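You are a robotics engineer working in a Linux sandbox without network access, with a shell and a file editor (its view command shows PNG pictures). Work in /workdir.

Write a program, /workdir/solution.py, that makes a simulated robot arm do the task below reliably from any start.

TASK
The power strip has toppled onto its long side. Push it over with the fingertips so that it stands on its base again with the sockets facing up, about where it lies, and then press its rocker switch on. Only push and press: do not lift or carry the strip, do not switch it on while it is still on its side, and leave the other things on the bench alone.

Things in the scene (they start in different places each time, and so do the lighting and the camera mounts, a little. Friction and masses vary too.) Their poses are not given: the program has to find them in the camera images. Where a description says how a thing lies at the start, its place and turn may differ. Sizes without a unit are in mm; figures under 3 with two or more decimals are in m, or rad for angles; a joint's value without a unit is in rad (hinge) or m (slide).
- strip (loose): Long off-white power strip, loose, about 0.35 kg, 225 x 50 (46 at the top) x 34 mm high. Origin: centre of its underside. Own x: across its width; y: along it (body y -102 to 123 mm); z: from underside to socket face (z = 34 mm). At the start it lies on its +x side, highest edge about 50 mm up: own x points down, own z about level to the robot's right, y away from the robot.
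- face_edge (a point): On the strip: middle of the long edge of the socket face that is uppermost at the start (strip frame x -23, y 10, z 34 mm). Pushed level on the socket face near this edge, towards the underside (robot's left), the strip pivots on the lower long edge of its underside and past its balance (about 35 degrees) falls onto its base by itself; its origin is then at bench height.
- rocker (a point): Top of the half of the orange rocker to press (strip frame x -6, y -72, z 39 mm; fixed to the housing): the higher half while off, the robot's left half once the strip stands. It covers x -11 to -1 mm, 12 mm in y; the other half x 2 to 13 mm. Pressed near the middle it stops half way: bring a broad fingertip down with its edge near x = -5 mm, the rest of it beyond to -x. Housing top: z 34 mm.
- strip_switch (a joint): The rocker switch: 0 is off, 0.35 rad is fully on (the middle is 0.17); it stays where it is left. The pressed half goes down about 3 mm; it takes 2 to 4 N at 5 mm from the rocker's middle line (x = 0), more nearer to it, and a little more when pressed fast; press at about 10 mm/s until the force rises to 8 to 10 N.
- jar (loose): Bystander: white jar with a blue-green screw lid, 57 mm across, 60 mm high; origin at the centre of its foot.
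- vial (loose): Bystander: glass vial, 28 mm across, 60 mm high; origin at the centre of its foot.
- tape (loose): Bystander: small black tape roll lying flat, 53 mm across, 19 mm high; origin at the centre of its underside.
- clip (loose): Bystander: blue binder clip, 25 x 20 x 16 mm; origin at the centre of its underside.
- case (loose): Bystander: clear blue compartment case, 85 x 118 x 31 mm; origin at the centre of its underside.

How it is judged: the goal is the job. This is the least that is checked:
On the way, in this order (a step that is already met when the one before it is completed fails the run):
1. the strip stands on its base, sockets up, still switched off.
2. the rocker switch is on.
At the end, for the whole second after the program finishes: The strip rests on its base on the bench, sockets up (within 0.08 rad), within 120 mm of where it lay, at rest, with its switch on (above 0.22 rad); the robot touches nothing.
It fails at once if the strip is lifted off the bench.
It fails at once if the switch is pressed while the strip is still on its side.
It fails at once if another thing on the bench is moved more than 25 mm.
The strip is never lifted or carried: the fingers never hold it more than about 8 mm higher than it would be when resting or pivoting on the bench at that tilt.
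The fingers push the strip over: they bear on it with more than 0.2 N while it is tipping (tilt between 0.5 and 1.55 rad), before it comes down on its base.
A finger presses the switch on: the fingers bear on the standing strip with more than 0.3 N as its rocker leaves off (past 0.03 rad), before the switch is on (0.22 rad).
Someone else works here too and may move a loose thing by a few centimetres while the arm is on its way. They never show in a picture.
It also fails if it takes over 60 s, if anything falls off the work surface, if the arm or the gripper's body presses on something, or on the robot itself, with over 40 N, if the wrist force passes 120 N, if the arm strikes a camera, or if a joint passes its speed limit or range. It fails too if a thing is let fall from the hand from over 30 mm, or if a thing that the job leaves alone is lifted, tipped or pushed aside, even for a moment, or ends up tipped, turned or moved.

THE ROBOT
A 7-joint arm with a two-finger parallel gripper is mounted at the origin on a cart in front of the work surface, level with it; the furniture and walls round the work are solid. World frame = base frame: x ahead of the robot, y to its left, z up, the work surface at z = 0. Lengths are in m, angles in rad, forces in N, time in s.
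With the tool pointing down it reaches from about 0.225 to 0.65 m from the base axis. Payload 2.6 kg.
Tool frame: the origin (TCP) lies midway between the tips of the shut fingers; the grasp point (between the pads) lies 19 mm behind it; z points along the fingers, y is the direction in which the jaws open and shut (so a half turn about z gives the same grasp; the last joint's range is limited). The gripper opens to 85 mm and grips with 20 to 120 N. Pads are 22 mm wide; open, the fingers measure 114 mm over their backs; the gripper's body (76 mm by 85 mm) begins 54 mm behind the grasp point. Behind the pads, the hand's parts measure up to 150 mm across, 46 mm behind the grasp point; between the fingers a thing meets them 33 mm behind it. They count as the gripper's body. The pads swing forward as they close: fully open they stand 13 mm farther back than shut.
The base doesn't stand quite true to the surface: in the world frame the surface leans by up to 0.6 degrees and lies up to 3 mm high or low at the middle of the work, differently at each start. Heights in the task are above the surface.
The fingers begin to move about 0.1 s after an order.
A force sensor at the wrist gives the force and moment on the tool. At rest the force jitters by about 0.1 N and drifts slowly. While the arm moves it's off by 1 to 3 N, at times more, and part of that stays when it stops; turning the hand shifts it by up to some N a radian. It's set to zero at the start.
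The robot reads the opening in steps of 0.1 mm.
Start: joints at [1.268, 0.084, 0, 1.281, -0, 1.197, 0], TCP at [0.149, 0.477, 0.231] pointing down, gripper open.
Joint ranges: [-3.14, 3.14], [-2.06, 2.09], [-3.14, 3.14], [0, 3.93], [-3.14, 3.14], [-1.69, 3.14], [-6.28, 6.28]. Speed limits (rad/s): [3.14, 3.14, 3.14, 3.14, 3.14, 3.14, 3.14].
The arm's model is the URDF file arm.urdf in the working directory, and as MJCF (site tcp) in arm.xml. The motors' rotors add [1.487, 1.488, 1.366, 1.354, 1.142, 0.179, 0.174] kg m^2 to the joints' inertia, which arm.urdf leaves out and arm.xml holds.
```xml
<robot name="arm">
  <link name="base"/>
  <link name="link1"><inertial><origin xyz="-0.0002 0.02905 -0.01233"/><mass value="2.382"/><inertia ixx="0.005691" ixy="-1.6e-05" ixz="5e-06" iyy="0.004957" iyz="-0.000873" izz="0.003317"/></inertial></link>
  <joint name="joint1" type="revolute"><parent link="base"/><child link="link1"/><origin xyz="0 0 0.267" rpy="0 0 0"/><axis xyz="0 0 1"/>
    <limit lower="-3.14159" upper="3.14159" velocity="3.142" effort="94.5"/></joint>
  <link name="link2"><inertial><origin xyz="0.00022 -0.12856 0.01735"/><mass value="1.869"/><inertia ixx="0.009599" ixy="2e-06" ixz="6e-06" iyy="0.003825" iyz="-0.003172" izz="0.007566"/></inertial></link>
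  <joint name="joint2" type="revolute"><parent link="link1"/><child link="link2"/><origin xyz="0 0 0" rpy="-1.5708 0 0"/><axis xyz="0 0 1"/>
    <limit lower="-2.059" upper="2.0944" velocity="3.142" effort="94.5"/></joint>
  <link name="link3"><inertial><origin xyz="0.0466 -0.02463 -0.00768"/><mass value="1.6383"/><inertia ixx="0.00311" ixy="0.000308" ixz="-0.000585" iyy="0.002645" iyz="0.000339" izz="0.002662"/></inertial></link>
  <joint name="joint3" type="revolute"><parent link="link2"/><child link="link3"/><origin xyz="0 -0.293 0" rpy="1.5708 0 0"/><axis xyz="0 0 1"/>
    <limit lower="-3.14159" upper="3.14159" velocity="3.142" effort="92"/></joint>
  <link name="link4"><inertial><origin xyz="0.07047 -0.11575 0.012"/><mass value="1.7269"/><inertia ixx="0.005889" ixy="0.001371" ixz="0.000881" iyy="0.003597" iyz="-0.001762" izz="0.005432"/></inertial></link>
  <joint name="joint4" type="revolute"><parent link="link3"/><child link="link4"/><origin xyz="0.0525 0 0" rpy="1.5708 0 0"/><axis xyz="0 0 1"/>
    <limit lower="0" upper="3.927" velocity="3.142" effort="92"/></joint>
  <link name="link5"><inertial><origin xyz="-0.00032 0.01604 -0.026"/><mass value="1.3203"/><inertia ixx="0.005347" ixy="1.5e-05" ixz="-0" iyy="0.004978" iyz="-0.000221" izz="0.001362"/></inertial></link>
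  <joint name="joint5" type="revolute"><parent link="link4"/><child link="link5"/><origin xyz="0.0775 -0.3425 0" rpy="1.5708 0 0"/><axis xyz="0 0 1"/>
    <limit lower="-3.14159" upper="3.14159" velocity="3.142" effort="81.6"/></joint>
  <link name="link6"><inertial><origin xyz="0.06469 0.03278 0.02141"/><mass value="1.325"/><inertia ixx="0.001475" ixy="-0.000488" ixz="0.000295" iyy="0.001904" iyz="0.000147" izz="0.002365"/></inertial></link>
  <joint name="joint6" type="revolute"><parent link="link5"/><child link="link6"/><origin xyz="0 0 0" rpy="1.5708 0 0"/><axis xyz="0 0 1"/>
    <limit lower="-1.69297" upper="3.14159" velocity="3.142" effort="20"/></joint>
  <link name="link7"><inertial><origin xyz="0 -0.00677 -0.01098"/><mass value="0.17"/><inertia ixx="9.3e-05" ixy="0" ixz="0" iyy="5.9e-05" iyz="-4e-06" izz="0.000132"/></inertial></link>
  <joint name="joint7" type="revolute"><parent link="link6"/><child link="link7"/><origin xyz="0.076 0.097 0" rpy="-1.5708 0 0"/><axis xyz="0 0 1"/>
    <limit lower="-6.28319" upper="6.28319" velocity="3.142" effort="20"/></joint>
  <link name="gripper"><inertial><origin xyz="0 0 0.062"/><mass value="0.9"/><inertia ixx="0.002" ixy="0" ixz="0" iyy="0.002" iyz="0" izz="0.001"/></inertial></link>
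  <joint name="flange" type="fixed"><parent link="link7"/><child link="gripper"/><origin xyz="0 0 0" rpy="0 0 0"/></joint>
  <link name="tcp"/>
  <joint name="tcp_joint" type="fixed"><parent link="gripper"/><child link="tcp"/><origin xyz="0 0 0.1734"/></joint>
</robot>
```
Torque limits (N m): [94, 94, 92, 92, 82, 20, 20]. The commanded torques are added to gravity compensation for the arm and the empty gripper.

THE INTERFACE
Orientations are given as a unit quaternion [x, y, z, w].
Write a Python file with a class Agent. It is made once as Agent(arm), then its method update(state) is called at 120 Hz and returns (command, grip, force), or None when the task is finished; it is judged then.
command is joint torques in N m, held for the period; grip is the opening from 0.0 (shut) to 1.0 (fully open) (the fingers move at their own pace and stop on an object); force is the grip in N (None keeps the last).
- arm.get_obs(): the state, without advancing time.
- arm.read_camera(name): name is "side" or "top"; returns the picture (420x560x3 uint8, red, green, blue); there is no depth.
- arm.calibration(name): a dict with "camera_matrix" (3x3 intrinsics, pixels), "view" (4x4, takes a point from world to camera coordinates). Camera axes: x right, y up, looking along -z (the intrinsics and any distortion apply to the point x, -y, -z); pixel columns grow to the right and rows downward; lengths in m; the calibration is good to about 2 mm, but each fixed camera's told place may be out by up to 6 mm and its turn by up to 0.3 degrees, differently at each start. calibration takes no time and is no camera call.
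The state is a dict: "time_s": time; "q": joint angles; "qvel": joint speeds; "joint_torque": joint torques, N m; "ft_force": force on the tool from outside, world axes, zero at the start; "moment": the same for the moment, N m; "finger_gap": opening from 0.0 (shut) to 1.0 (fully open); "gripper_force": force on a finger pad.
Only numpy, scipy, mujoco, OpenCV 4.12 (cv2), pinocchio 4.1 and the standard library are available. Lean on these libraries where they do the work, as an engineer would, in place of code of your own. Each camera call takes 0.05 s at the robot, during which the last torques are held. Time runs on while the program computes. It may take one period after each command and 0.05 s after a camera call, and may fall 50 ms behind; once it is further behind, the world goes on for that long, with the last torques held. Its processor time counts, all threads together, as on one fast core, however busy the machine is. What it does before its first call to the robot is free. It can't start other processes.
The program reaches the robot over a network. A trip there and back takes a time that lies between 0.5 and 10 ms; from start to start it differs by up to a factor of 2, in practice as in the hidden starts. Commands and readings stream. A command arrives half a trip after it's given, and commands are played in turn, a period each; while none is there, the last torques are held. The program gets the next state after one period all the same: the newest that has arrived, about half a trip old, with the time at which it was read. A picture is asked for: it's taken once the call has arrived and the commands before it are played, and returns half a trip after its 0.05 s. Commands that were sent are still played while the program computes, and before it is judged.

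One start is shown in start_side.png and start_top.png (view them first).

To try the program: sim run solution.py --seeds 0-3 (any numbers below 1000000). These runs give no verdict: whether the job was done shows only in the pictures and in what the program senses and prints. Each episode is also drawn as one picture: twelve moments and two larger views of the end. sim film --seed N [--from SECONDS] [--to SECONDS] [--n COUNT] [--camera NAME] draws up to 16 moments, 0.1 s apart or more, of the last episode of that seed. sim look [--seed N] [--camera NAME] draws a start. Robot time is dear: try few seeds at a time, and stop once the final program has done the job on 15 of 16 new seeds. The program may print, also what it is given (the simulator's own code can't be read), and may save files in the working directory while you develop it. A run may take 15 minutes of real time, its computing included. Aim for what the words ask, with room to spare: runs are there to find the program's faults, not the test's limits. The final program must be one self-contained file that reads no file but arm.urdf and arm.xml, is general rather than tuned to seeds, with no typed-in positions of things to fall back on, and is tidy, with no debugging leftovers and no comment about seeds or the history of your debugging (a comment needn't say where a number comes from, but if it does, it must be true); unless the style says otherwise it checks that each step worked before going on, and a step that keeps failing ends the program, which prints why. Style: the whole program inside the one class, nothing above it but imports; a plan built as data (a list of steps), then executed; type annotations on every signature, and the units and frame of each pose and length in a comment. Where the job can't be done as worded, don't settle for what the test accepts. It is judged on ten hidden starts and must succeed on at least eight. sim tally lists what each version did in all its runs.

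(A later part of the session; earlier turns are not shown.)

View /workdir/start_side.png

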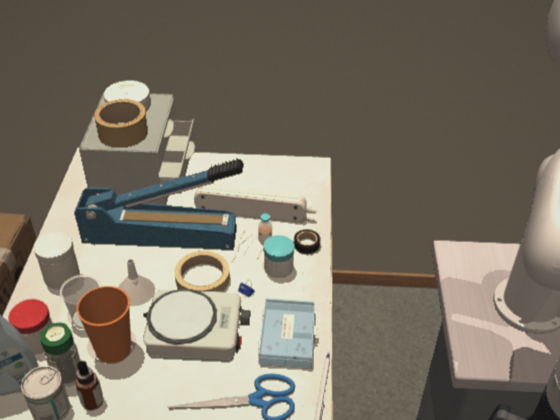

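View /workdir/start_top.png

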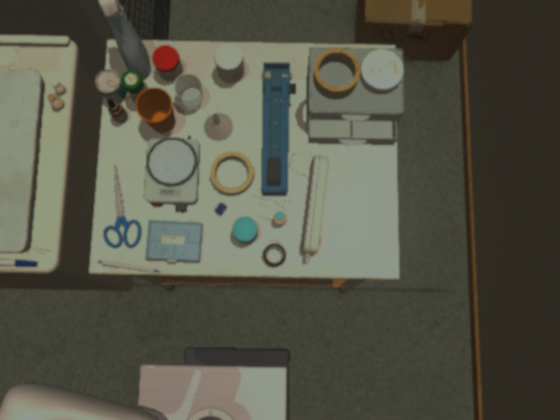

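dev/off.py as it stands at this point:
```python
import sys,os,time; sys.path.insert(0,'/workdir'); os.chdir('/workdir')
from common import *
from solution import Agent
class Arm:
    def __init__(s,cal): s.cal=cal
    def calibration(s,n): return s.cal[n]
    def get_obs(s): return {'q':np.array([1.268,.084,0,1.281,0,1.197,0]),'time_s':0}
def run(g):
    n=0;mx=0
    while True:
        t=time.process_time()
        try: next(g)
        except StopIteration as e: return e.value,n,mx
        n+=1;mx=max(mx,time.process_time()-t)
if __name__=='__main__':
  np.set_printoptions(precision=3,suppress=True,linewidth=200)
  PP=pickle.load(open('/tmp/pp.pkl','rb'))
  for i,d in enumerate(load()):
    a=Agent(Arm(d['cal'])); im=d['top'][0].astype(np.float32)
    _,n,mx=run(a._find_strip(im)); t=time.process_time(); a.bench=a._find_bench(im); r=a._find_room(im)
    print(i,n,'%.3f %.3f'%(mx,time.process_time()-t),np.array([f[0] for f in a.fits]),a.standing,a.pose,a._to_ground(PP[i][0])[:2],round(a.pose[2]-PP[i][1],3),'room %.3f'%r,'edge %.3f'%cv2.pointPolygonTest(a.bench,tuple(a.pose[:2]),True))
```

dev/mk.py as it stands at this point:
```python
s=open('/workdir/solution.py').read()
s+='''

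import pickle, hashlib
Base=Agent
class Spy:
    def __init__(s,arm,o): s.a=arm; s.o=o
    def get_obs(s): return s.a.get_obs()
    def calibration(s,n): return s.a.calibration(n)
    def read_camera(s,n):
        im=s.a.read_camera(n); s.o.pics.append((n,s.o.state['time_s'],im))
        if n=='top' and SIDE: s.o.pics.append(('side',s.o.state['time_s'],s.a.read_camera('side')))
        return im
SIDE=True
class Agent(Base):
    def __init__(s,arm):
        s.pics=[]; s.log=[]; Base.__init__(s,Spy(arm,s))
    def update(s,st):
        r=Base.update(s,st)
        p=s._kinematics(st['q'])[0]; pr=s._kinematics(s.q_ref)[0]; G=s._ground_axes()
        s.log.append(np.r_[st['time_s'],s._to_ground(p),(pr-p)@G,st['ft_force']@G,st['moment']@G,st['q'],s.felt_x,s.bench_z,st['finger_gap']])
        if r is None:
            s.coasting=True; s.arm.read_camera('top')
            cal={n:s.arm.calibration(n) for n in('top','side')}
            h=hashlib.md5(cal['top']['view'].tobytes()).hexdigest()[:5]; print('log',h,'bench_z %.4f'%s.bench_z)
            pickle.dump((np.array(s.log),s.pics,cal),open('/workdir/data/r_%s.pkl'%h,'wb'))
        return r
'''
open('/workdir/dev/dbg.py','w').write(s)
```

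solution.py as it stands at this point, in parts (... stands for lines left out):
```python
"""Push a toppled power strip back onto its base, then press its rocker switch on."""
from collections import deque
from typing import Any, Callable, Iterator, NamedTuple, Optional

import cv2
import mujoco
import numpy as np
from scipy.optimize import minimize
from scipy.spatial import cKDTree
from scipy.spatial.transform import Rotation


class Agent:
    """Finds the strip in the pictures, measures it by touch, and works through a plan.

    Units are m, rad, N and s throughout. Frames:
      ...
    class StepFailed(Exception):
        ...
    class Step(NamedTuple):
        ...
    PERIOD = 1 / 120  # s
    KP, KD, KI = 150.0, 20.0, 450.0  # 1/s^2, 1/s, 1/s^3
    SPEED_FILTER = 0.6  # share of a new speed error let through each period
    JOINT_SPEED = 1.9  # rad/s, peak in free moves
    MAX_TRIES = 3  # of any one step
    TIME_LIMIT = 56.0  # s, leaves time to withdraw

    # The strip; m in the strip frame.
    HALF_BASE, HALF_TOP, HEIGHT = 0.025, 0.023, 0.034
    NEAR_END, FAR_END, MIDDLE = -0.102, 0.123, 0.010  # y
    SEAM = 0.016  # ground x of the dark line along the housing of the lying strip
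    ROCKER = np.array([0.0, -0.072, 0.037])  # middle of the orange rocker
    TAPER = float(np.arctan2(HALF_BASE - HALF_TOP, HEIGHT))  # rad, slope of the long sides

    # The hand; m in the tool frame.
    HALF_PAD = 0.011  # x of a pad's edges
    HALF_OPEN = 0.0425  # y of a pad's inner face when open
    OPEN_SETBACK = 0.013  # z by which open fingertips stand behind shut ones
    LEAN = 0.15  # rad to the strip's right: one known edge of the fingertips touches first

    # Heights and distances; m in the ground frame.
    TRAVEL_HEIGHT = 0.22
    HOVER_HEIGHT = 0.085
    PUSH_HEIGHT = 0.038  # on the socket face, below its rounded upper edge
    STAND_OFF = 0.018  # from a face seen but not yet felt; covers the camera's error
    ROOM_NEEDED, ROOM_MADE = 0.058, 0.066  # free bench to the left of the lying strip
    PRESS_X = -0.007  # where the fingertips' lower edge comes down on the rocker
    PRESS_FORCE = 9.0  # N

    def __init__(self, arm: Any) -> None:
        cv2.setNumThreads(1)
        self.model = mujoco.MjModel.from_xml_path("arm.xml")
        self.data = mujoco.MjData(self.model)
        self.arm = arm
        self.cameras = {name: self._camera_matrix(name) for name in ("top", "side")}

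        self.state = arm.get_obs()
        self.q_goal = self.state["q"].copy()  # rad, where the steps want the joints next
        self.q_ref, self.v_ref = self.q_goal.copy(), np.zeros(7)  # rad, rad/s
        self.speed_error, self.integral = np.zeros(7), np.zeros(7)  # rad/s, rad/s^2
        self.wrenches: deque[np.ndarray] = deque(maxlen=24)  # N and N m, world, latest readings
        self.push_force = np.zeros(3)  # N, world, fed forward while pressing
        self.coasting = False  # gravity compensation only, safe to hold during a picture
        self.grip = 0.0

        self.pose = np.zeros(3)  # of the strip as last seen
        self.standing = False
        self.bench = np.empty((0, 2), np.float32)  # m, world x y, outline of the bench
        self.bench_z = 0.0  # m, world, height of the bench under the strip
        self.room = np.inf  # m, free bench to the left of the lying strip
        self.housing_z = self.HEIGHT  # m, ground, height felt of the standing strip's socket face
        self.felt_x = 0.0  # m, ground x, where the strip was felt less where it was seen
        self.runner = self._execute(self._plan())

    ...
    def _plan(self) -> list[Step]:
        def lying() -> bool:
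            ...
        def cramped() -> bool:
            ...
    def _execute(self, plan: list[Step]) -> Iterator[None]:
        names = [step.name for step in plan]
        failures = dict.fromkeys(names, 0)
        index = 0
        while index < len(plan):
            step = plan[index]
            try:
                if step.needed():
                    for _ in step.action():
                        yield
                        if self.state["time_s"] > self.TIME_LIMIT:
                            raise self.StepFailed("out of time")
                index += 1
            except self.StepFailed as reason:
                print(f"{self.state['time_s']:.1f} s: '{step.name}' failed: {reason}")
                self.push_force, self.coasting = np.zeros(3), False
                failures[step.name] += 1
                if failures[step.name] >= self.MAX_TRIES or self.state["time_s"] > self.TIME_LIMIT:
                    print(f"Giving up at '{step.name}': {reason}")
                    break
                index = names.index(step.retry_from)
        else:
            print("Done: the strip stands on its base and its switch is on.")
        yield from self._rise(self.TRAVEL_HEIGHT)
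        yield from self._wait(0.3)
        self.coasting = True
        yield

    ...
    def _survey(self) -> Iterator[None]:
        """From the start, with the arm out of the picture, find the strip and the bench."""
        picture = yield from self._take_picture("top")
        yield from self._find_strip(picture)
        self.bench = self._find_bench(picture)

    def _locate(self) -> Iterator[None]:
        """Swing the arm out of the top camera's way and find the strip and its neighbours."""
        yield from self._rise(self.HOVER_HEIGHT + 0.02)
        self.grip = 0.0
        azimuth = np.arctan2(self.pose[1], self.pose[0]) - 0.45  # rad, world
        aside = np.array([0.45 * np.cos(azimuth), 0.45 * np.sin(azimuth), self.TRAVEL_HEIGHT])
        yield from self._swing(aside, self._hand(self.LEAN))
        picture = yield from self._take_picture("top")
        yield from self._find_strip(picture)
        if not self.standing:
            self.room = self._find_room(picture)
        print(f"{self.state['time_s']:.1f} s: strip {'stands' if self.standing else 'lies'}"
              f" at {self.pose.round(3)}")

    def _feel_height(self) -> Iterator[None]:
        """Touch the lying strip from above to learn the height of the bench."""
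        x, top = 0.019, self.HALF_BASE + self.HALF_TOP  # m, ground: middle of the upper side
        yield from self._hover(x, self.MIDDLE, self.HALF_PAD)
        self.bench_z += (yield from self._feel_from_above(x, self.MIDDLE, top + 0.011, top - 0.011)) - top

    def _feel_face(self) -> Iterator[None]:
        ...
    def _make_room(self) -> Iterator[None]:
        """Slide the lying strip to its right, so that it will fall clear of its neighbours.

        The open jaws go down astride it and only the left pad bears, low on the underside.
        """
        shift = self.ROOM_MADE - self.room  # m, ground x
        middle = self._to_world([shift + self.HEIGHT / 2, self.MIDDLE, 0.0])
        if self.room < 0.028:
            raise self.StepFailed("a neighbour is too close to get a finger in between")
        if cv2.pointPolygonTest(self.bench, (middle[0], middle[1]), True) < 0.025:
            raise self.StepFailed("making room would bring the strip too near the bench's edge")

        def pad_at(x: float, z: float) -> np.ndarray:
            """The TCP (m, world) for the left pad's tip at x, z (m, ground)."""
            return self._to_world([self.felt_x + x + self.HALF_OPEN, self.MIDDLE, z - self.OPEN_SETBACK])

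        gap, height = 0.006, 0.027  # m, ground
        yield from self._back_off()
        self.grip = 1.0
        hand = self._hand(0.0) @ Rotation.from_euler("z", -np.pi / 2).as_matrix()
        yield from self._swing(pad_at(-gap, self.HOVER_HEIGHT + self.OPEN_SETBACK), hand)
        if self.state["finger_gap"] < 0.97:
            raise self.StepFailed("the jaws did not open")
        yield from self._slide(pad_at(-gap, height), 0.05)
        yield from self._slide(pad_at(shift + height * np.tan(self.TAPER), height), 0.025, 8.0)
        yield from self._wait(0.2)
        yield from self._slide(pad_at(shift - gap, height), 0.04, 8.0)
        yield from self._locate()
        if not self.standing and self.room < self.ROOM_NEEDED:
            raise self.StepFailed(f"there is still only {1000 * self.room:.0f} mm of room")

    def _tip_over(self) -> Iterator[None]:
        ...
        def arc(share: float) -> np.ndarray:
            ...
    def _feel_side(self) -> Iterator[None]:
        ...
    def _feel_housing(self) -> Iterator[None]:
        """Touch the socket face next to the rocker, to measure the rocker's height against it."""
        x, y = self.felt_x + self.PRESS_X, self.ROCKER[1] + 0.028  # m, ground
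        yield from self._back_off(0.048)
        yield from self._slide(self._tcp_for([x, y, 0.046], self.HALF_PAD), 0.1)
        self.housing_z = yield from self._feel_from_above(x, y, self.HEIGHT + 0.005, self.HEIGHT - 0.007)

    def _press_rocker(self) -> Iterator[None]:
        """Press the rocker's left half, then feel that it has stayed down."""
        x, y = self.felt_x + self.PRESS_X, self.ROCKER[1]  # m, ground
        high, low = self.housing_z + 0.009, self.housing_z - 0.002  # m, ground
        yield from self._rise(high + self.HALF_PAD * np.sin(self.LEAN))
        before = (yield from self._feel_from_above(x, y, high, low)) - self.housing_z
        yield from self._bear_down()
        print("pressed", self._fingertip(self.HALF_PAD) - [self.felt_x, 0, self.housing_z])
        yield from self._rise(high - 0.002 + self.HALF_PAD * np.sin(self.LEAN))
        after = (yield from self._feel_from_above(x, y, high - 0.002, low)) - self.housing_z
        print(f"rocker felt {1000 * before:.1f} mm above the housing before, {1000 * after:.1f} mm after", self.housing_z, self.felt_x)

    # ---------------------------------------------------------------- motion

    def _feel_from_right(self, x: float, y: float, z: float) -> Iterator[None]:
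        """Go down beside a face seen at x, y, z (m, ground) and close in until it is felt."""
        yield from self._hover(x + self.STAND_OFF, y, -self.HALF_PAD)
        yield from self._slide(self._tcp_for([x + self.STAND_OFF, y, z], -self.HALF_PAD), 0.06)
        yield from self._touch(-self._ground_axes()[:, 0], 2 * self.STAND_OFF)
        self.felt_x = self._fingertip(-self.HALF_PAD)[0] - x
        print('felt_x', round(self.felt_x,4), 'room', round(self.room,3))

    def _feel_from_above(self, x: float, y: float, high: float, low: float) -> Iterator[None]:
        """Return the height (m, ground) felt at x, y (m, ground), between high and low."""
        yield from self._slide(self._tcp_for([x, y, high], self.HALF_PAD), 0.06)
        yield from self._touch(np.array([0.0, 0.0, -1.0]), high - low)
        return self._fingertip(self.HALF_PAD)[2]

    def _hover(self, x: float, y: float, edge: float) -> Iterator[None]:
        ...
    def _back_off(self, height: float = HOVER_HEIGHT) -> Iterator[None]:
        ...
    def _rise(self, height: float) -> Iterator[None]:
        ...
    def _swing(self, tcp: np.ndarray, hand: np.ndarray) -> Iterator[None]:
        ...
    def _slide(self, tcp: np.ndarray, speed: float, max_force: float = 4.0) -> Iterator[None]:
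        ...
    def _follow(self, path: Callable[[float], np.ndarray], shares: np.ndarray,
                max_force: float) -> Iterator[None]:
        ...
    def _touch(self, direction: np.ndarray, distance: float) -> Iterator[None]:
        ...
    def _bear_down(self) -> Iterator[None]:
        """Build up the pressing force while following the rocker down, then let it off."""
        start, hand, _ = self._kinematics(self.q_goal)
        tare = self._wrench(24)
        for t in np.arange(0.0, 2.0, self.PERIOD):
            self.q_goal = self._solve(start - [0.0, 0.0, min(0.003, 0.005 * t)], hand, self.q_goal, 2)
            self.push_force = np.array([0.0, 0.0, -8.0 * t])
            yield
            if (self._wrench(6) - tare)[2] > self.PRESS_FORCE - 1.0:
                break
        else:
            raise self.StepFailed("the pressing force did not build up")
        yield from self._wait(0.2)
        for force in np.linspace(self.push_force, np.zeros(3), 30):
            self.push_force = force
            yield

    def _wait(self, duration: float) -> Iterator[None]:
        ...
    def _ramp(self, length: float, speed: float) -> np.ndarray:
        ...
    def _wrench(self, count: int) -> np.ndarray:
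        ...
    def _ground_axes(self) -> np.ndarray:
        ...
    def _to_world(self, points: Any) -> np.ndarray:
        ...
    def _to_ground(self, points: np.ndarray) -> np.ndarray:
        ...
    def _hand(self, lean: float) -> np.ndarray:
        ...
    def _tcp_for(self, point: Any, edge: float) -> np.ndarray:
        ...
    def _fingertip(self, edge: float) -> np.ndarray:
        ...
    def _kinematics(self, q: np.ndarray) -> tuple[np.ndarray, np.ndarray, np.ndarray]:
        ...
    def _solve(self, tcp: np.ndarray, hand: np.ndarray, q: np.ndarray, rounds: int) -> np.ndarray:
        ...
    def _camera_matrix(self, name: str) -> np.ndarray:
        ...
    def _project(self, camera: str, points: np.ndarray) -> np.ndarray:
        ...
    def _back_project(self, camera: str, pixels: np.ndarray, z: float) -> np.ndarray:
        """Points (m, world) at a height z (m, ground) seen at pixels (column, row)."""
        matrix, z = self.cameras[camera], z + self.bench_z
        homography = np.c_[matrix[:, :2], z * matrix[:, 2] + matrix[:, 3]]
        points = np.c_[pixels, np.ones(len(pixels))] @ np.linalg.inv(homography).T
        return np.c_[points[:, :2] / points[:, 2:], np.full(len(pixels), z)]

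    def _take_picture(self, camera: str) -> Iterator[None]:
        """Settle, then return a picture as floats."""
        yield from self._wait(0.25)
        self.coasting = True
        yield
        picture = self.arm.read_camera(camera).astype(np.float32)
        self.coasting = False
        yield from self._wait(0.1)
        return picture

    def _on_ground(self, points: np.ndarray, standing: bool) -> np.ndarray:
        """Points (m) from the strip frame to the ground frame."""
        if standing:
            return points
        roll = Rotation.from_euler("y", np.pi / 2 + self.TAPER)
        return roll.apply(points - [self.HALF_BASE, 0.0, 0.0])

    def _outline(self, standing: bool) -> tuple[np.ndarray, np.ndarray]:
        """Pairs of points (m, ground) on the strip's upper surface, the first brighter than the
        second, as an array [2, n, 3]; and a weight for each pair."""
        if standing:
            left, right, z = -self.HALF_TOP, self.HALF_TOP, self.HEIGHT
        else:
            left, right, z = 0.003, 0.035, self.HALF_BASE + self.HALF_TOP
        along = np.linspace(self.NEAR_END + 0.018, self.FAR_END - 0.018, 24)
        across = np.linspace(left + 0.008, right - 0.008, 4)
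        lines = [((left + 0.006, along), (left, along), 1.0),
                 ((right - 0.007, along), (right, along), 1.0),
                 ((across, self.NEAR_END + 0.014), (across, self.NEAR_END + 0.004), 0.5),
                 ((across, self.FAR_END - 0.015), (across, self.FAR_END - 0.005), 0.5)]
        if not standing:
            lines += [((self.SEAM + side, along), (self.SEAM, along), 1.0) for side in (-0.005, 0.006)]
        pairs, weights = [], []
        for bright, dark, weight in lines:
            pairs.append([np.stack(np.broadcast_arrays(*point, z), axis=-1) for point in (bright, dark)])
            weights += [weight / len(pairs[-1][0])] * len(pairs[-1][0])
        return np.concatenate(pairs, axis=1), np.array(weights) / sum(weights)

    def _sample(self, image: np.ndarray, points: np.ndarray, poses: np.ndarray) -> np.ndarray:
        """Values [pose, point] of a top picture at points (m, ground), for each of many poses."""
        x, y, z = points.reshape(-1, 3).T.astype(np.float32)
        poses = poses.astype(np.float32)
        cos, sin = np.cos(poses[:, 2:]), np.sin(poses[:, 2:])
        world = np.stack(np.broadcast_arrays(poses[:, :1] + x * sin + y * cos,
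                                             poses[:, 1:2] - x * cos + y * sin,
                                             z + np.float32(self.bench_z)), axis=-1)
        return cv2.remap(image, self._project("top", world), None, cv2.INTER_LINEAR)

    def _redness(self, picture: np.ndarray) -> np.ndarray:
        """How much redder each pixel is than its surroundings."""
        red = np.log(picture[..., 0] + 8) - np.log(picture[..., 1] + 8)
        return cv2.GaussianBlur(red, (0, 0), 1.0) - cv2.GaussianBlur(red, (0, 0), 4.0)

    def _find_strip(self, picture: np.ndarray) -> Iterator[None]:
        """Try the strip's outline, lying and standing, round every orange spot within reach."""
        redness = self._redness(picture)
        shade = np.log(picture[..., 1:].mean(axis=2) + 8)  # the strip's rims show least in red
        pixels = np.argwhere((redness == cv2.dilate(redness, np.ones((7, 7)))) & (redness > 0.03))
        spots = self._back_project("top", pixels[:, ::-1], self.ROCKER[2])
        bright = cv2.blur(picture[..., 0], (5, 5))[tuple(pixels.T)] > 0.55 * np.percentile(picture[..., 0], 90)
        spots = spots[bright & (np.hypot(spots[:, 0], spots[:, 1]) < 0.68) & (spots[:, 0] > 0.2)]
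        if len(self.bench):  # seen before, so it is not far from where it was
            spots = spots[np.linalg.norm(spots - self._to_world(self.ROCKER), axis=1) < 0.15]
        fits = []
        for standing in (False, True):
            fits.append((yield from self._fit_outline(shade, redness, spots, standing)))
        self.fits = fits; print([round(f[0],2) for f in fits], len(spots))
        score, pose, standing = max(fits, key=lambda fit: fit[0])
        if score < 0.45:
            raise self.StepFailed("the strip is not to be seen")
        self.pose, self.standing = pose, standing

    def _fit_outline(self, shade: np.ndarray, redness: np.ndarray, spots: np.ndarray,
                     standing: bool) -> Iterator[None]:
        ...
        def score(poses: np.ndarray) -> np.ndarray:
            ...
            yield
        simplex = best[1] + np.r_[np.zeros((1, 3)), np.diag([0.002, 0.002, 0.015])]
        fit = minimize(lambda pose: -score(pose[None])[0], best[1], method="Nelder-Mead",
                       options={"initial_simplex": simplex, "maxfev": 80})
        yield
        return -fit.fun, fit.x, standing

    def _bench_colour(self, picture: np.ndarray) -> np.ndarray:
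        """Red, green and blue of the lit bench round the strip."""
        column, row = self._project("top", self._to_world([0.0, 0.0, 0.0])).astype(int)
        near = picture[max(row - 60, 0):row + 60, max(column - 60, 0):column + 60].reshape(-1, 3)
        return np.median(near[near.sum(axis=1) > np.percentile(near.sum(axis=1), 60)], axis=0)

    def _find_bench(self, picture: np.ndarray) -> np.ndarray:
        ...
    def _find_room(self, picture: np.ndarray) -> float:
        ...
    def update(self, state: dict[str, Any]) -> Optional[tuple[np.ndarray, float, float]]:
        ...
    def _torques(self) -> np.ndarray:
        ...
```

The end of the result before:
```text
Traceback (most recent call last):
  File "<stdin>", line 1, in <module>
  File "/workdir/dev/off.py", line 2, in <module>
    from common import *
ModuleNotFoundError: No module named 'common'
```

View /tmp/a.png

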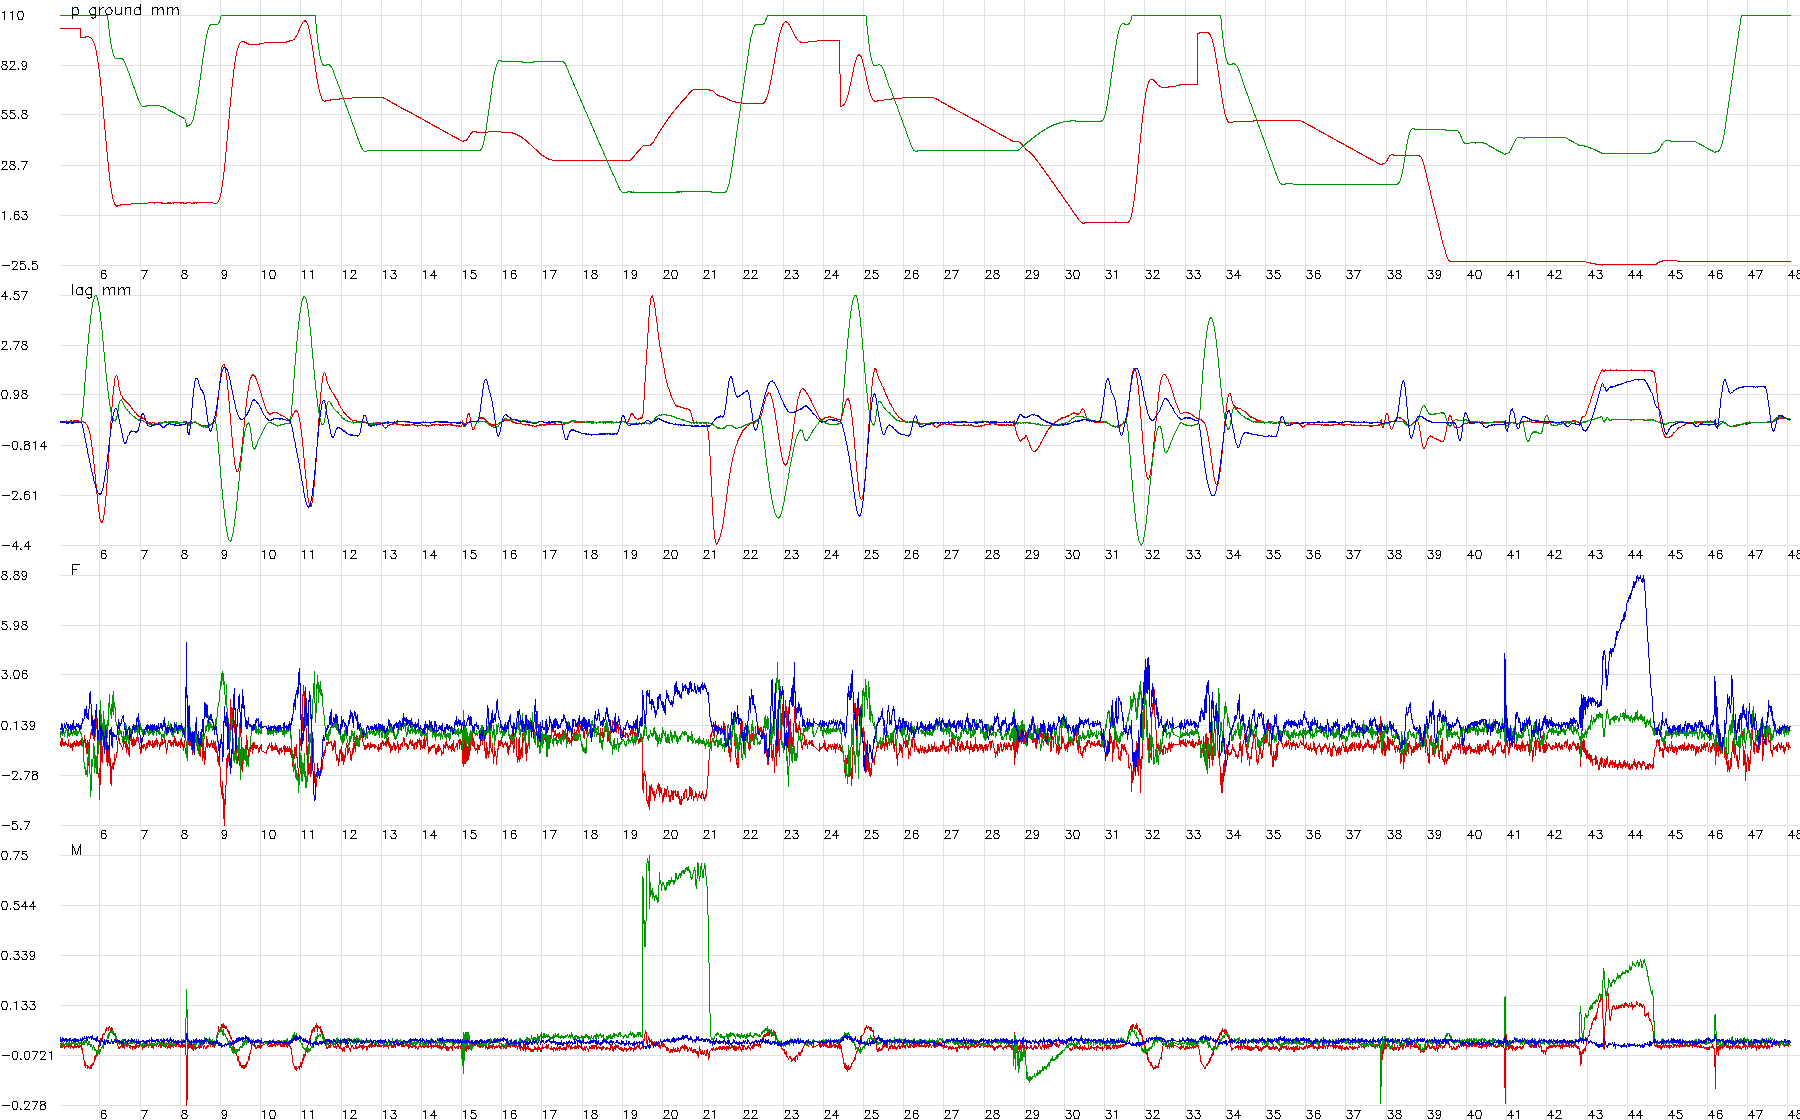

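```bash
cd /workdir/dev; cat > t4.py <<'E'
from off import *
T=[]
for h in('16613','7dffc'):
    L,P,C=pickle.load(open('/workdir/data/r_%s.pkl'%h,'rb'))
    a=Agent(Arm(C)); im=[p[2] for p in P if p[0]=='top'][-2].astype(np.float32); run(a._find_strip(im))
    X,Y=np.meshgrid(np.arange(-.04,.04,.00025),np.arange(.14,-.14,-.00025))
    v=cv2.remap(im,a._project('top',a._to_world(np.stack([X,Y,0*X+.034],-1))).astype(np.float32),None,cv2.INTER_CUBIC)
    v=np.clip((v/np.median(v,(0,1))*150-150)*2.5+170,0,255).astype(np.uint8)
    for k in range(0,29): cv2.line(v,(0,k*40),(20 if k!=14 else 60,k*40),(255,0,0)); cv2.line(v,(k*40,0),(k*40,20),(255,0,0))
    T.append(v); print(a._redness(im)[tuple(a._project('top',a._to_world(a.ROCKER)).astype(int)[::-1])])
cv2.imwrite('/tmp/a.png',np.hstack(T)[...,::-1])
E
python t4.py
```

View /tmp/a.png

```text
[np.float64(0.36), np.float64(0.84)] 60
0.31179014
[np.float64(0.45), np.float64(0.64)] 125
0.24444535
```

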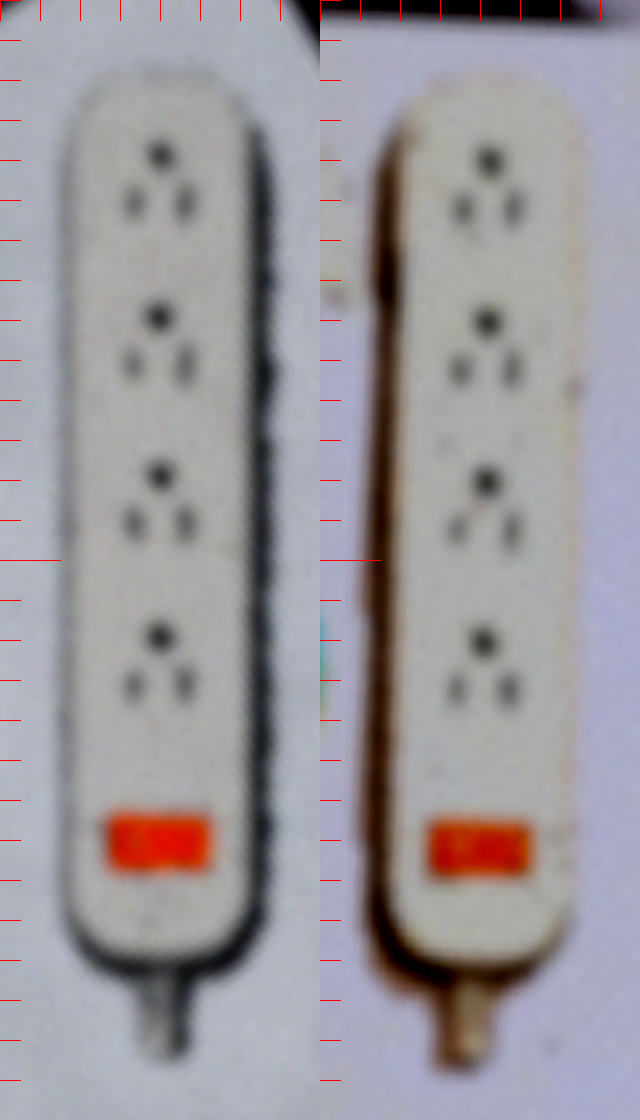

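```bash
cd /workdir; python - <<'E'
s=open('solution.py').read()
def rep(a,b):
    global s
    assert s.count(a)==1,a
    s=s.replace(a,b)
def between(a,b,new):
    global s
    i=s.index(a); j=s.index(b,i); s=s[:i]+new+s[j:]
rep("from scipy.optimize import minimize\nfrom scipy.spatial import cKDTree\n","from scipy.optimize import least_squares, minimize\n")
rep("from typing import Any, Callable, Iterator, NamedTuple, Optional","from typing import Any, Callable, Generator, Iterator, NamedTuple, Optional")
rep('''    SEAM = 0.016  # ground x of the dark line along the housing of the lying strip
''','''    SOCKETS = np.array([-0.020, 0.020, 0.060, 0.100])  # y of the earth holes
''')
rep('''    # The hand; m in''','''    LYING_TOP = 0.049  # m, ground z of the middle of its upper side while it lies

    # The hand; m in''')
rep('''    STAND_OFF = 0.018  # from a face seen but not yet felt; covers the camera's error
''','''    CAMERA_ERROR = 0.018  # allowed for until the strip has been felt from the side
    REPEAT_ERROR = 0.008  # allowed for afterwards
''')
rep("PRESS_X = -0.007 ","PRESS_X = -0.0055 ")
rep("PRESS_FORCE = 9.0  # N","PRESS_FORCE = 8.0  # N, at which the pressing stops building up")
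rep("self.PRESS_FORCE - 1.0","self.PRESS_FORCE")
rep('''        self.runner =''','''        self.leeway = self.CAMERA_ERROR  # m, ground x, how far felt_x may be out
        self.rocker_top = 0.0  # m above the socket face, highest that the rocker has been felt
        self.runner =''')
rep("        yield from self._rise(self.TRAVEL_HEIGHT)\n        yield from self._wait(0.3)","        yield from self._rise(self.HOVER_HEIGHT)\n        yield from self._wait(0.4)")
rep('''        yield from self._find_strip(picture)
        self.bench''','''        yield from self._find_strip(picture, (False,), np.inf)
        self.bench''')
rep('''        yield from self._find_strip(picture)
        if not self.standing:
            self.room = self._find_room(picture)
''','''        yield from self._find_strip(picture, (False, True), 0.15)
        if self.standing:
            self._centre_on_rocker({"top": picture, "side": (yield from self._take_picture("side"))})
        else:
            self.room = self._find_room(picture)
''')
rep("x, top = 0.019, self.HALF_BASE + self.HALF_TOP  # m, ground: middle of the upper side","x, top = self.HEIGHT / 2, self.LYING_TOP  # m, ground")
rep("top + 0.011, top - 0.011","top + 0.009, top - 0.011")
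rep("gap, height = 0.006, 0.027","gap, height = 0.006, 0.024")
rep("height), 0.025, 8.0)","height), 0.025, 15.0)")
rep("height), 0.04, 8.0)","height), 0.04, np.inf)")
rep("yield from self._slide(pad_at(-gap, height), 0.05)","yield from self._slide(pad_at(-gap, height), 0.06)")
between("    def _press_rocker","    # ---------------------------------------------------------------- motion",'''    def _press_rocker(self) -> Iterator[None]:
        """Press the rocker's left half, then feel that it has stayed down."""
        x, y = self.felt_x + self.PRESS_X, self.ROCKER[1]  # m, ground

        def feel(clearance: float) -> Generator[None, None, float]:
            """Height (m) felt above the socket face, starting from a clearance (m) above it."""
            high = self.housing_z + clearance  # m, ground
            yield from self._rise(high + self.HALF_PAD * np.sin(self.LEAN))
            return (yield from self._feel_from_above(x, y, high, self.housing_z - 0.002)) - self.housing_z

        self.rocker_top = max(self.rocker_top, (yield from feel(0.009)))
        if self.rocker_top < 0.003:
            raise self.StepFailed("the fingertips missed the rocker")
        yield from self._bear_down()
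        left_at = yield from feel(0.0065)
        print(f"{self.state['time_s']:.1f} s: rocker pressed from {1000 * self.rocker_top:.1f}"
              f" to {1000 * left_at:.1f} mm above the socket face")
        if left_at < 0.0003 or self.rocker_top - left_at < 0.0024:
            raise self.StepFailed("the rocker is not felt to be fully down")

''')
between('''        yield from self._hover(x + self.STAND_OFF''',"        print('felt_x'",'''        start = x + self.felt_x + self.leeway  # m, ground
        distance, self.leeway = self.leeway + self.CAMERA_ERROR, self.CAMERA_ERROR
        yield from self._hover(start, y, -self.HALF_PAD)
        yield from self._slide(self._tcp_for([start, y, z], -self.HALF_PAD), 0.07)
        yield from self._touch(-self._ground_axes()[:, 0], distance)
        self.felt_x, self.leeway = self._fingertip(-self.HALF_PAD)[0] - x, self.REPEAT_ERROR
''')
rep("high: float, low: float) -> Iterator[None]:","high: float, low: float) -> Generator[None, None, float]:")
rep("def _take_picture(self, camera: str) -> Iterator[None]:","def _take_picture(self, camera: str) -> Generator[None, None, np.ndarray]:")
rep('''        self.coasting = False
        yield from self._wait(0.1)
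''','''        self.coasting = False
        yield
''')
between("    def _outline(","    def _sample(",'''    def _template(self, standing: bool) -> tuple[np.ndarray, np.ndarray, np.ndarray]:
        """What the strip looks like from above, as points (m, ground) on its upper surface.

        Returns pairs [2, n, 3] of which the first point is the brighter, a weight for each
        pair, and a row of points along which the housing is plain.
        """
        along = np.linspace(self.NEAR_END + 0.018, self.FAR_END - 0.018, 24)
        if standing:
            z, rim, earth, slots = self.HEIGHT, self.HALF_TOP, self.SOCKETS, self.SOCKETS - 0.012
            plain = (0.016, along)
            marks = [mark for side in (-1, 1) for mark in (
                ((side * 0.016, along), (side * rim, along), 0.5),
                ((side * 0.009, earth + 0.003), (0.0, earth), 1.0),
                ((side * 0.014, slots), (side * 0.0064, slots), 1.0))]
        else:
            z, left, seam, right = self.LYING_TOP, 0.003, 0.016, 0.035
            across = np.linspace(left + 0.008, right - 0.008, 4)
            plain = (right - 0.007, along)
            marks = [((left + 0.006, along), (left, along), 1.0),
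                     (plain, (right, along), 1.0),
                     ((seam - 0.005, along), (seam, along), 1.0),
                     ((seam + 0.006, along), (seam, along), 1.0),
                     ((across, self.NEAR_END + 0.014), (across, self.NEAR_END + 0.004), 0.5),
                     ((across, self.FAR_END - 0.015), (across, self.FAR_END - 0.005), 0.5)]

        def row(xy: tuple[Any, Any]) -> np.ndarray:
            return np.stack(np.broadcast_arrays(*xy, z), axis=-1)

        pairs = np.concatenate([[row(bright), row(dark)] for bright, dark, _ in marks], axis=1)
        weights = np.concatenate([np.full(len(row(dark)), share / len(row(dark))) for _, dark, share in marks])
        return pairs, weights / weights.sum(), row(plain)

''')
between("    def _find_strip(","    def _bench_colour(",'''    def _find_strip(self, picture: np.ndarray, postures: tuple[bool, ...], radius: float) -> Iterator[None]:
        """Find the strip in a top picture by trying each reddish spot as its rocker.

        postures lists the values of "standing" to try; radius (m, world) is how far the rocker
        may be from where it was last seen.
        """
        redness = self._redness(picture)
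        shade = np.log(picture[..., 1:].mean(axis=2) + 8)  # the strip's rims show least in red
        bright = cv2.blur(picture[..., 0], (5, 5)) > 0.4 * np.percentile(picture[..., 0], 90)
        peaks = (redness == cv2.dilate(redness, np.ones((7, 7)))) & (redness > 0.03) & bright
        spots = self._back_project("top", np.argwhere(peaks)[:, ::-1], self.ROCKER[2])  # m, world
        spots = spots[(spots[:, 0] > 0.2) & (np.hypot(spots[:, 0], spots[:, 1]) < 0.68)  # in reach
                      & (np.linalg.norm(spots - self._to_world(self.ROCKER), axis=1) < radius)]
        fits = []
        for standing in postures:
            fits.append((*(yield from self._fit_template(shade, redness, spots, standing)), standing))
        self.fits = fits; print([round(float(f[0]),2) for f in fits], len(spots))
        score, pose, standing = max(fits, key=lambda fit: fit[0])
        if score < 0.55:
            raise self.StepFailed("the strip is not to be seen")
        self.pose, self.standing = pose, standing

    def _fit_template(self, shade: np.ndarray, redness: np.ndarray, spots: np.ndarray,
                      standing: bool) -> Generator[None, None, tuple[float, np.ndarray]]:
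        """Return the best score (at most 1) and pose with the rocker at one of the spots (m, world)."""
        pairs, weights, plain = self._template(standing)
        rocker = self._on_ground(self.ROCKER, standing)

        def score(poses: np.ndarray) -> np.ndarray:
            bright, dark = np.split(self._sample(shade, pairs, poses), 2, axis=1)
            marks = np.tanh((bright - dark) / 0.025) @ weights
            orange = np.tanh(self._sample(redness, rocker, poses)[:, 0] / 0.1)
            rough = np.tanh(np.abs(np.diff(self._sample(shade, plain, poses))) / 0.05).mean(axis=1)
            return 0.75 * marks + 0.25 * orange - 0.5 * rough

        # Poses that put the rocker at the world's origin, give or take a little across the strip.
        slips = np.linspace(-0.006, 0.006, 5) if standing else np.linspace(-0.002, 0.002, 3)  # m
        heading, x = (grid.ravel() for grid in np.meshgrid(np.arange(-1.4, 1.4, 0.02), rocker[0] + slips))
        cos, sin = np.cos(heading), np.sin(heading)
        around = np.c_[-x * sin - rocker[1] * cos, x * cos - rocker[1] * sin, heading]
        best_score, best_pose = -np.inf, self.pose
        for count, spot in enumerate(spots):
            poses = around + [*spot[:2], 0.0]
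            scores = score(poses)
            if scores.max() > best_score:
                best_score, best_pose = scores.max(), poses[scores.argmax()]
            if count % 2:
                yield
        simplex = best_pose + np.r_[np.zeros((1, 3)), np.diag([0.002, 0.002, 0.015])]
        fit = minimize(lambda pose: -score(pose[None])[0], best_pose, method="Nelder-Mead",
                       options={"initial_simplex": simplex, "maxfev": 80})
        yield
        return -fit.fun, fit.x

    def _centre_on_rocker(self, pictures: dict[str, np.ndarray]) -> None:
        """Shift the standing strip's pose lengthwise to where the cameras agree that the rocker
        is; this evens out their errors in the one direction that is not measured by touch."""
        expected = self._to_world(self.ROCKER)
        seen = {}  # pixels
        for camera, picture in pictures.items():
            redness = self._redness(picture)
            rows, columns = np.indices(redness.shape)
            column, row = self._project(camera, expected)
            redness[np.hypot(rows - row, columns - column) > 15] = 0.0
            if redness.max() > 0.12:
                labels = cv2.connectedComponents((redness > 0.4 * redness.max()).astype(np.uint8))[1]
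                blob = labels == labels.flat[redness.argmax()]
                seen[camera] = np.array([columns[blob].mean(), rows[blob].mean()])
                print(camera, round(float(redness.max()),2), blob.sum(), self._to_ground(self._back_project(camera, seen[camera][None], self.ROCKER[2])).round(4))
        if "top" not in seen:
            raise self.StepFailed("the rocker is not to be seen")

        def misfit(xy: np.ndarray) -> np.ndarray:
            point = np.r_[xy, expected[2]]  # m, world
            return np.concatenate([self._project(camera, point) - pixel for camera, pixel in seen.items()])

        rocker = np.r_[least_squares(misfit, expected[:2]).x, expected[2]]  # m, world
        self.pose[:2] = self._to_world([0.0, self._to_ground(rocker)[1] - self.ROCKER[1], 0.0])[:2]

''')
open('solution.py','w').write(s)
E
sed -i 's/a._find_strip(im)/a._find_strip(im,(False,True),np.inf)/' dev/off.py dev/t4.py; cd dev; python t4.py; python off.py | grep -v '^\['; cd ..; sed -i 's/^SIDE=True/SIDE=False/; s/s.coasting=True; s.arm.read_camera(.top.)/s.coasting=True; s.arm.read_camera("side")/' dev/mk.py; python dev/mk.py; sim run dev/dbg.py --seeds 4; sim run dev/dbg.py --seeds 13-14;  sim run dev/dbg.py --seeds 23
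```

```text
[0.41, 0.93] 80
0.28932795
[0.39, 0.9] 175
0.24444535
0 110 0.012 0.012 [0.837 0.761] False [ 0.488 -0.313 -0.358] [0.005 0.001] 0.009 room 0.115 edge 0.094
1 92 0.011 0.012 [0.95  0.762] False [ 0.5   -0.323 -0.577] [0.004 0.001] -0.001 room 0.131 edge 0.093
2 146 0.010 0.012 [0.895 0.752] False [ 0.481 -0.319 -0.522] [0.004 0.003] 0.002 room 0.144 edge 0.093
3 104 0.011 0.012 [0.884 0.689] False [ 0.507 -0.225 -0.204] [0.005 0.001] 0.005 room 0.073 edge 0.161
4 148 0.011 0.012 [0.924 0.75 ] False [ 0.491 -0.186 -0.135] [0.004 0.002] 0.004 room 0.039 edge 0.146
5 144 0.012 0.013 [0.871 0.728] False [ 0.511 -0.311 -0.206] [0.004 0.003] 0.021 room 0.068 edge 0.104
6 164 0.011 0.012 [0.842 0.699] False [ 0.493 -0.335 -0.114] [0.004 0.   ] 0.008 room 0.179 edge 0.083
7 156 0.010 0.011 [0.921 0.734] False [ 0.51  -0.221 -0.428] [0.004 0.   ] 0.009 room 0.062 edge 0.161
8 184 0.011 0.016 [0.769 0.802] True [ 0.405 -0.552  0.007] [-0.299  0.08 ] -0.377 room 0.393 edge 0.008
9 176 0.012 0.012 [0.9   0.721] False [ 0.518 -0.246 -0.13 ] [0.005 0.002] -0.008 room 0.069 edge 0.165
10 98 0.011 0.012 [0.83  0.715] False [ 0.514 -0.324 -0.477] [0.004 0.   ] -0.006 room 0.118 edge 0.089
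11 130 0.011 0.012 [0.776 0.739] False [ 0.507 -0.307 -0.223] [0.005 0.006] 0.022 room 0.076 edge 0.109
12 142 0.011 0.012 [0.744 0.709] False [ 0.506 -0.314  0.149] [0.004 0.003] 0.01 room 0.148 edge 0.097
13 102 0.010 0.013 [0.919 0.8  ] False [ 0.53  -0.204 -0.412] [ 0.004 -0.   ] -0.011 room 0.037 edge 0.179
14 120 0.012 0.012 [0.633 0.703] True [0.438 0.42  0.043] [0.721 0.026] -0.428 room 0.020 edge 0.056
15 152 0.011 0.011 [0.916 0.701] False [ 0.464 -0.264 -0.906] [-0.007  0.   ] -0.016 room 0.114 edge 0.121
16 166 0.011 0.011 [0.882 0.731] False [ 0.491 -0.254  0.013] [0.004 0.002] -0.004 room 0.031 edge 0.147
17 154 0.010 0.012 [0.825 0.711] False [ 0.507 -0.322 -0.29 ] [0.005 0.003] 0.007 room 0.093 edge 0.091
18 116 0.010 0.012 [0.829 0.673] False [ 0.489 -0.294 -0.071] [0.005 0.002] 0.016 room 0.133 edge 0.113
19 150 0.011 0.012 [0.87  0.683] False [ 0.529 -0.255 -0.819] [-0.007  0.002] -0.016 room 0.049 edge 0.152
20 100 0.010 0.011 [0.817 0.692] False [ 0.501 -0.271  0.059] [0.003 0.002] 0.007 room 0.101 edge 0.153
21 136 0.011 0.012 [0.9  0.69] False [ 0.487 -0.288 -0.504] [0.004 0.   ] 0.002 room 0.130 edge 0.122
22 164 0.011 0.012 [0.88  0.746] False [ 0.497 -0.308 -0.127] [0.004 0.002] 0.012 room 0.100 edge 0.109
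23 108 0.012 0.012 [0.907 0.753] False [ 0.459 -0.229 -0.712] [0.004 0.003] 0.004 room 0.030 edge 0.112
seed 4: ran (41.39 s)
  peaks (forces smoothed over 0.04 s; joint_speed as a share of its limit): {'wrist_N': 8.7, 'joint_speed': 0.61}
  printed:
    [0.87] 151
    [0.87, 0.55] 20
    3.8 s: strip lies at [ 0.511 -0.311 -0.204]
    [0.86, 0.55] 21
    8.4 s: strip lies at [ 0.509 -0.31  -0.205]
    felt_x -0.0004 room 0.068
    [0.52, 0.8] 19
    top 0.36 36 [[-0.0011 -0.07    0.037 ]]
    side 0.15 18 [[ 0.0054 -0.0592  0.037 ]]
    16.8 s: strip stands at [ 0.516 -0.32  -0.222]
    felt_x -0.0103 room 0.068
    26.0 s: 'press rocker' failed: the fingertips missed the rocker
    [0.62, 0.94] 9
    top 0.29 53 [[-0.0009 -0.0747  0.037 ]]
    side 0.32 41 [[-0.0107 -0.0683  0.037 ]]
    28.4 s: strip stands at [ 0.521 -0.287 -0.278]
    felt_x -0.0024 room 0.068
    39.0 s: rocker pressed from 4.7 to 1.4 mm above the socket face
    Done: the strip stands on its base and its switch is on.
    log 2e4f0 bench_z 0.0035
seed 4 drawn, picture: /workdir/pics/film_31_4.png
1 run
seed 13: ran (30.05 s)
  peaks (forces smoothed over 0.04 s; joint_speed as a share of its limit): {'wrist_N': 8.43, 'joint_speed': 0.61}; upsets: ['strip was moved 32 mm at 2.0 s']
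  printed:
    [0.93] 104
    [0.91, 0.73] 26
    3.5 s: strip lies at [ 0.511 -0.231 -0.416]
    [0.9, 0.74] 24
    8.3 s: strip lies at [ 0.512 -0.231 -0.406]
    felt_x 0.0022 room 0.083
    [0.63, 0.94] 19
    top 0.26 54 [[-0.0012 -0.0712  0.037 ]]
    side 0.34 48 [[ 0.0019 -0.0781  0.037 ]]
    16.3 s: strip stands at [ 0.52  -0.204 -0.396]
    felt_x 0.0011 room 0.083
    27.6 s: rocker pressed from 5.0 to 1.5 mm above the socket face
    Done: the strip stands on its base and its switch is on.
    log d3a37 bench_z 0.0004
seed 14: ran (41.13 s)
  peaks (forces smoothed over 0.04 s; joint_speed as a share of its limit): {'wrist_N': 8.64, 'joint_speed': 0.62}
  printed:
    [0.64] 113
    [0.63, 0.35] 11
    3.5 s: strip lies at [ 0.493 -0.296  0.479]
    [0.62, 0.36] 10
    8.2 s: strip lies at [ 0.492 -0.296  0.479]
    felt_x 0.0058 room 0.044
    [0.67, 0.33] 9
    19.9 s: strip lies at [ 0.502 -0.315  0.489]
    felt_x 0.0057 room 0.066
    [0.47, 0.87] 7
    top 0.32 60 [[-0.0021 -0.0703  0.037 ]]
    side 0.34 41 [[ 0.0019 -0.0632  0.037 ]]
    27.4 s: strip stands at [ 0.491 -0.287  0.49 ]
    felt_x 0.0051 room 0.066
    38.7 s: rocker pressed from 4.7 to 1.2 mm above the socket face
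    Done: the strip stands on its base and its switch is on.
    log 3df0b bench_z 0.0018
seed 13 drawn, picture: /workdir/pics/film_33_13.png
seed 14 drawn, picture: /workdir/pics/film_33_14.png
2 run
seed 23: ran (24.66 s)
  peaks (forces smoothed over 0.04 s; joint_speed as a share of its limit): {'wrist_N': 2.25, 'joint_speed': 0.61}; upsets: ['strip was moved 27 mm at 2.0 s']
  printed:
    [0.91] 112
    [0.8, 0.49] 26
    3.6 s: strip lies at [ 0.482 -0.214 -0.715]
    [0.78, 0.62] 30
    8.2 s: strip lies at [ 0.478 -0.211 -0.716]
    felt_x -0.0036 room 0.015
    12.2 s: 'make room' failed: a neighbour is too close to get a finger in between
    [0.77, 0.56] 33
    14.4 s: strip lies at [ 0.479 -0.212 -0.712]
    felt_x -0.0033 room 0.015
    17.2 s: 'make room' failed: a neighbour is too close to get a finger in between
    [0.79, 0.6] 29
    19.4 s: strip lies at [ 0.479 -0.212 -0.71 ]
    felt_x -0.0034 room 0.015
    22.2 s: 'make room' failed: a neighbour is too close to get a finger in between
    Giving up at 'make room': a neighbour is too close to get a finger in between
    log e8dd1 bench_z 0.0035
seed 23 drawn, picture: /workdir/pics/film_34_23.png
1 run
```

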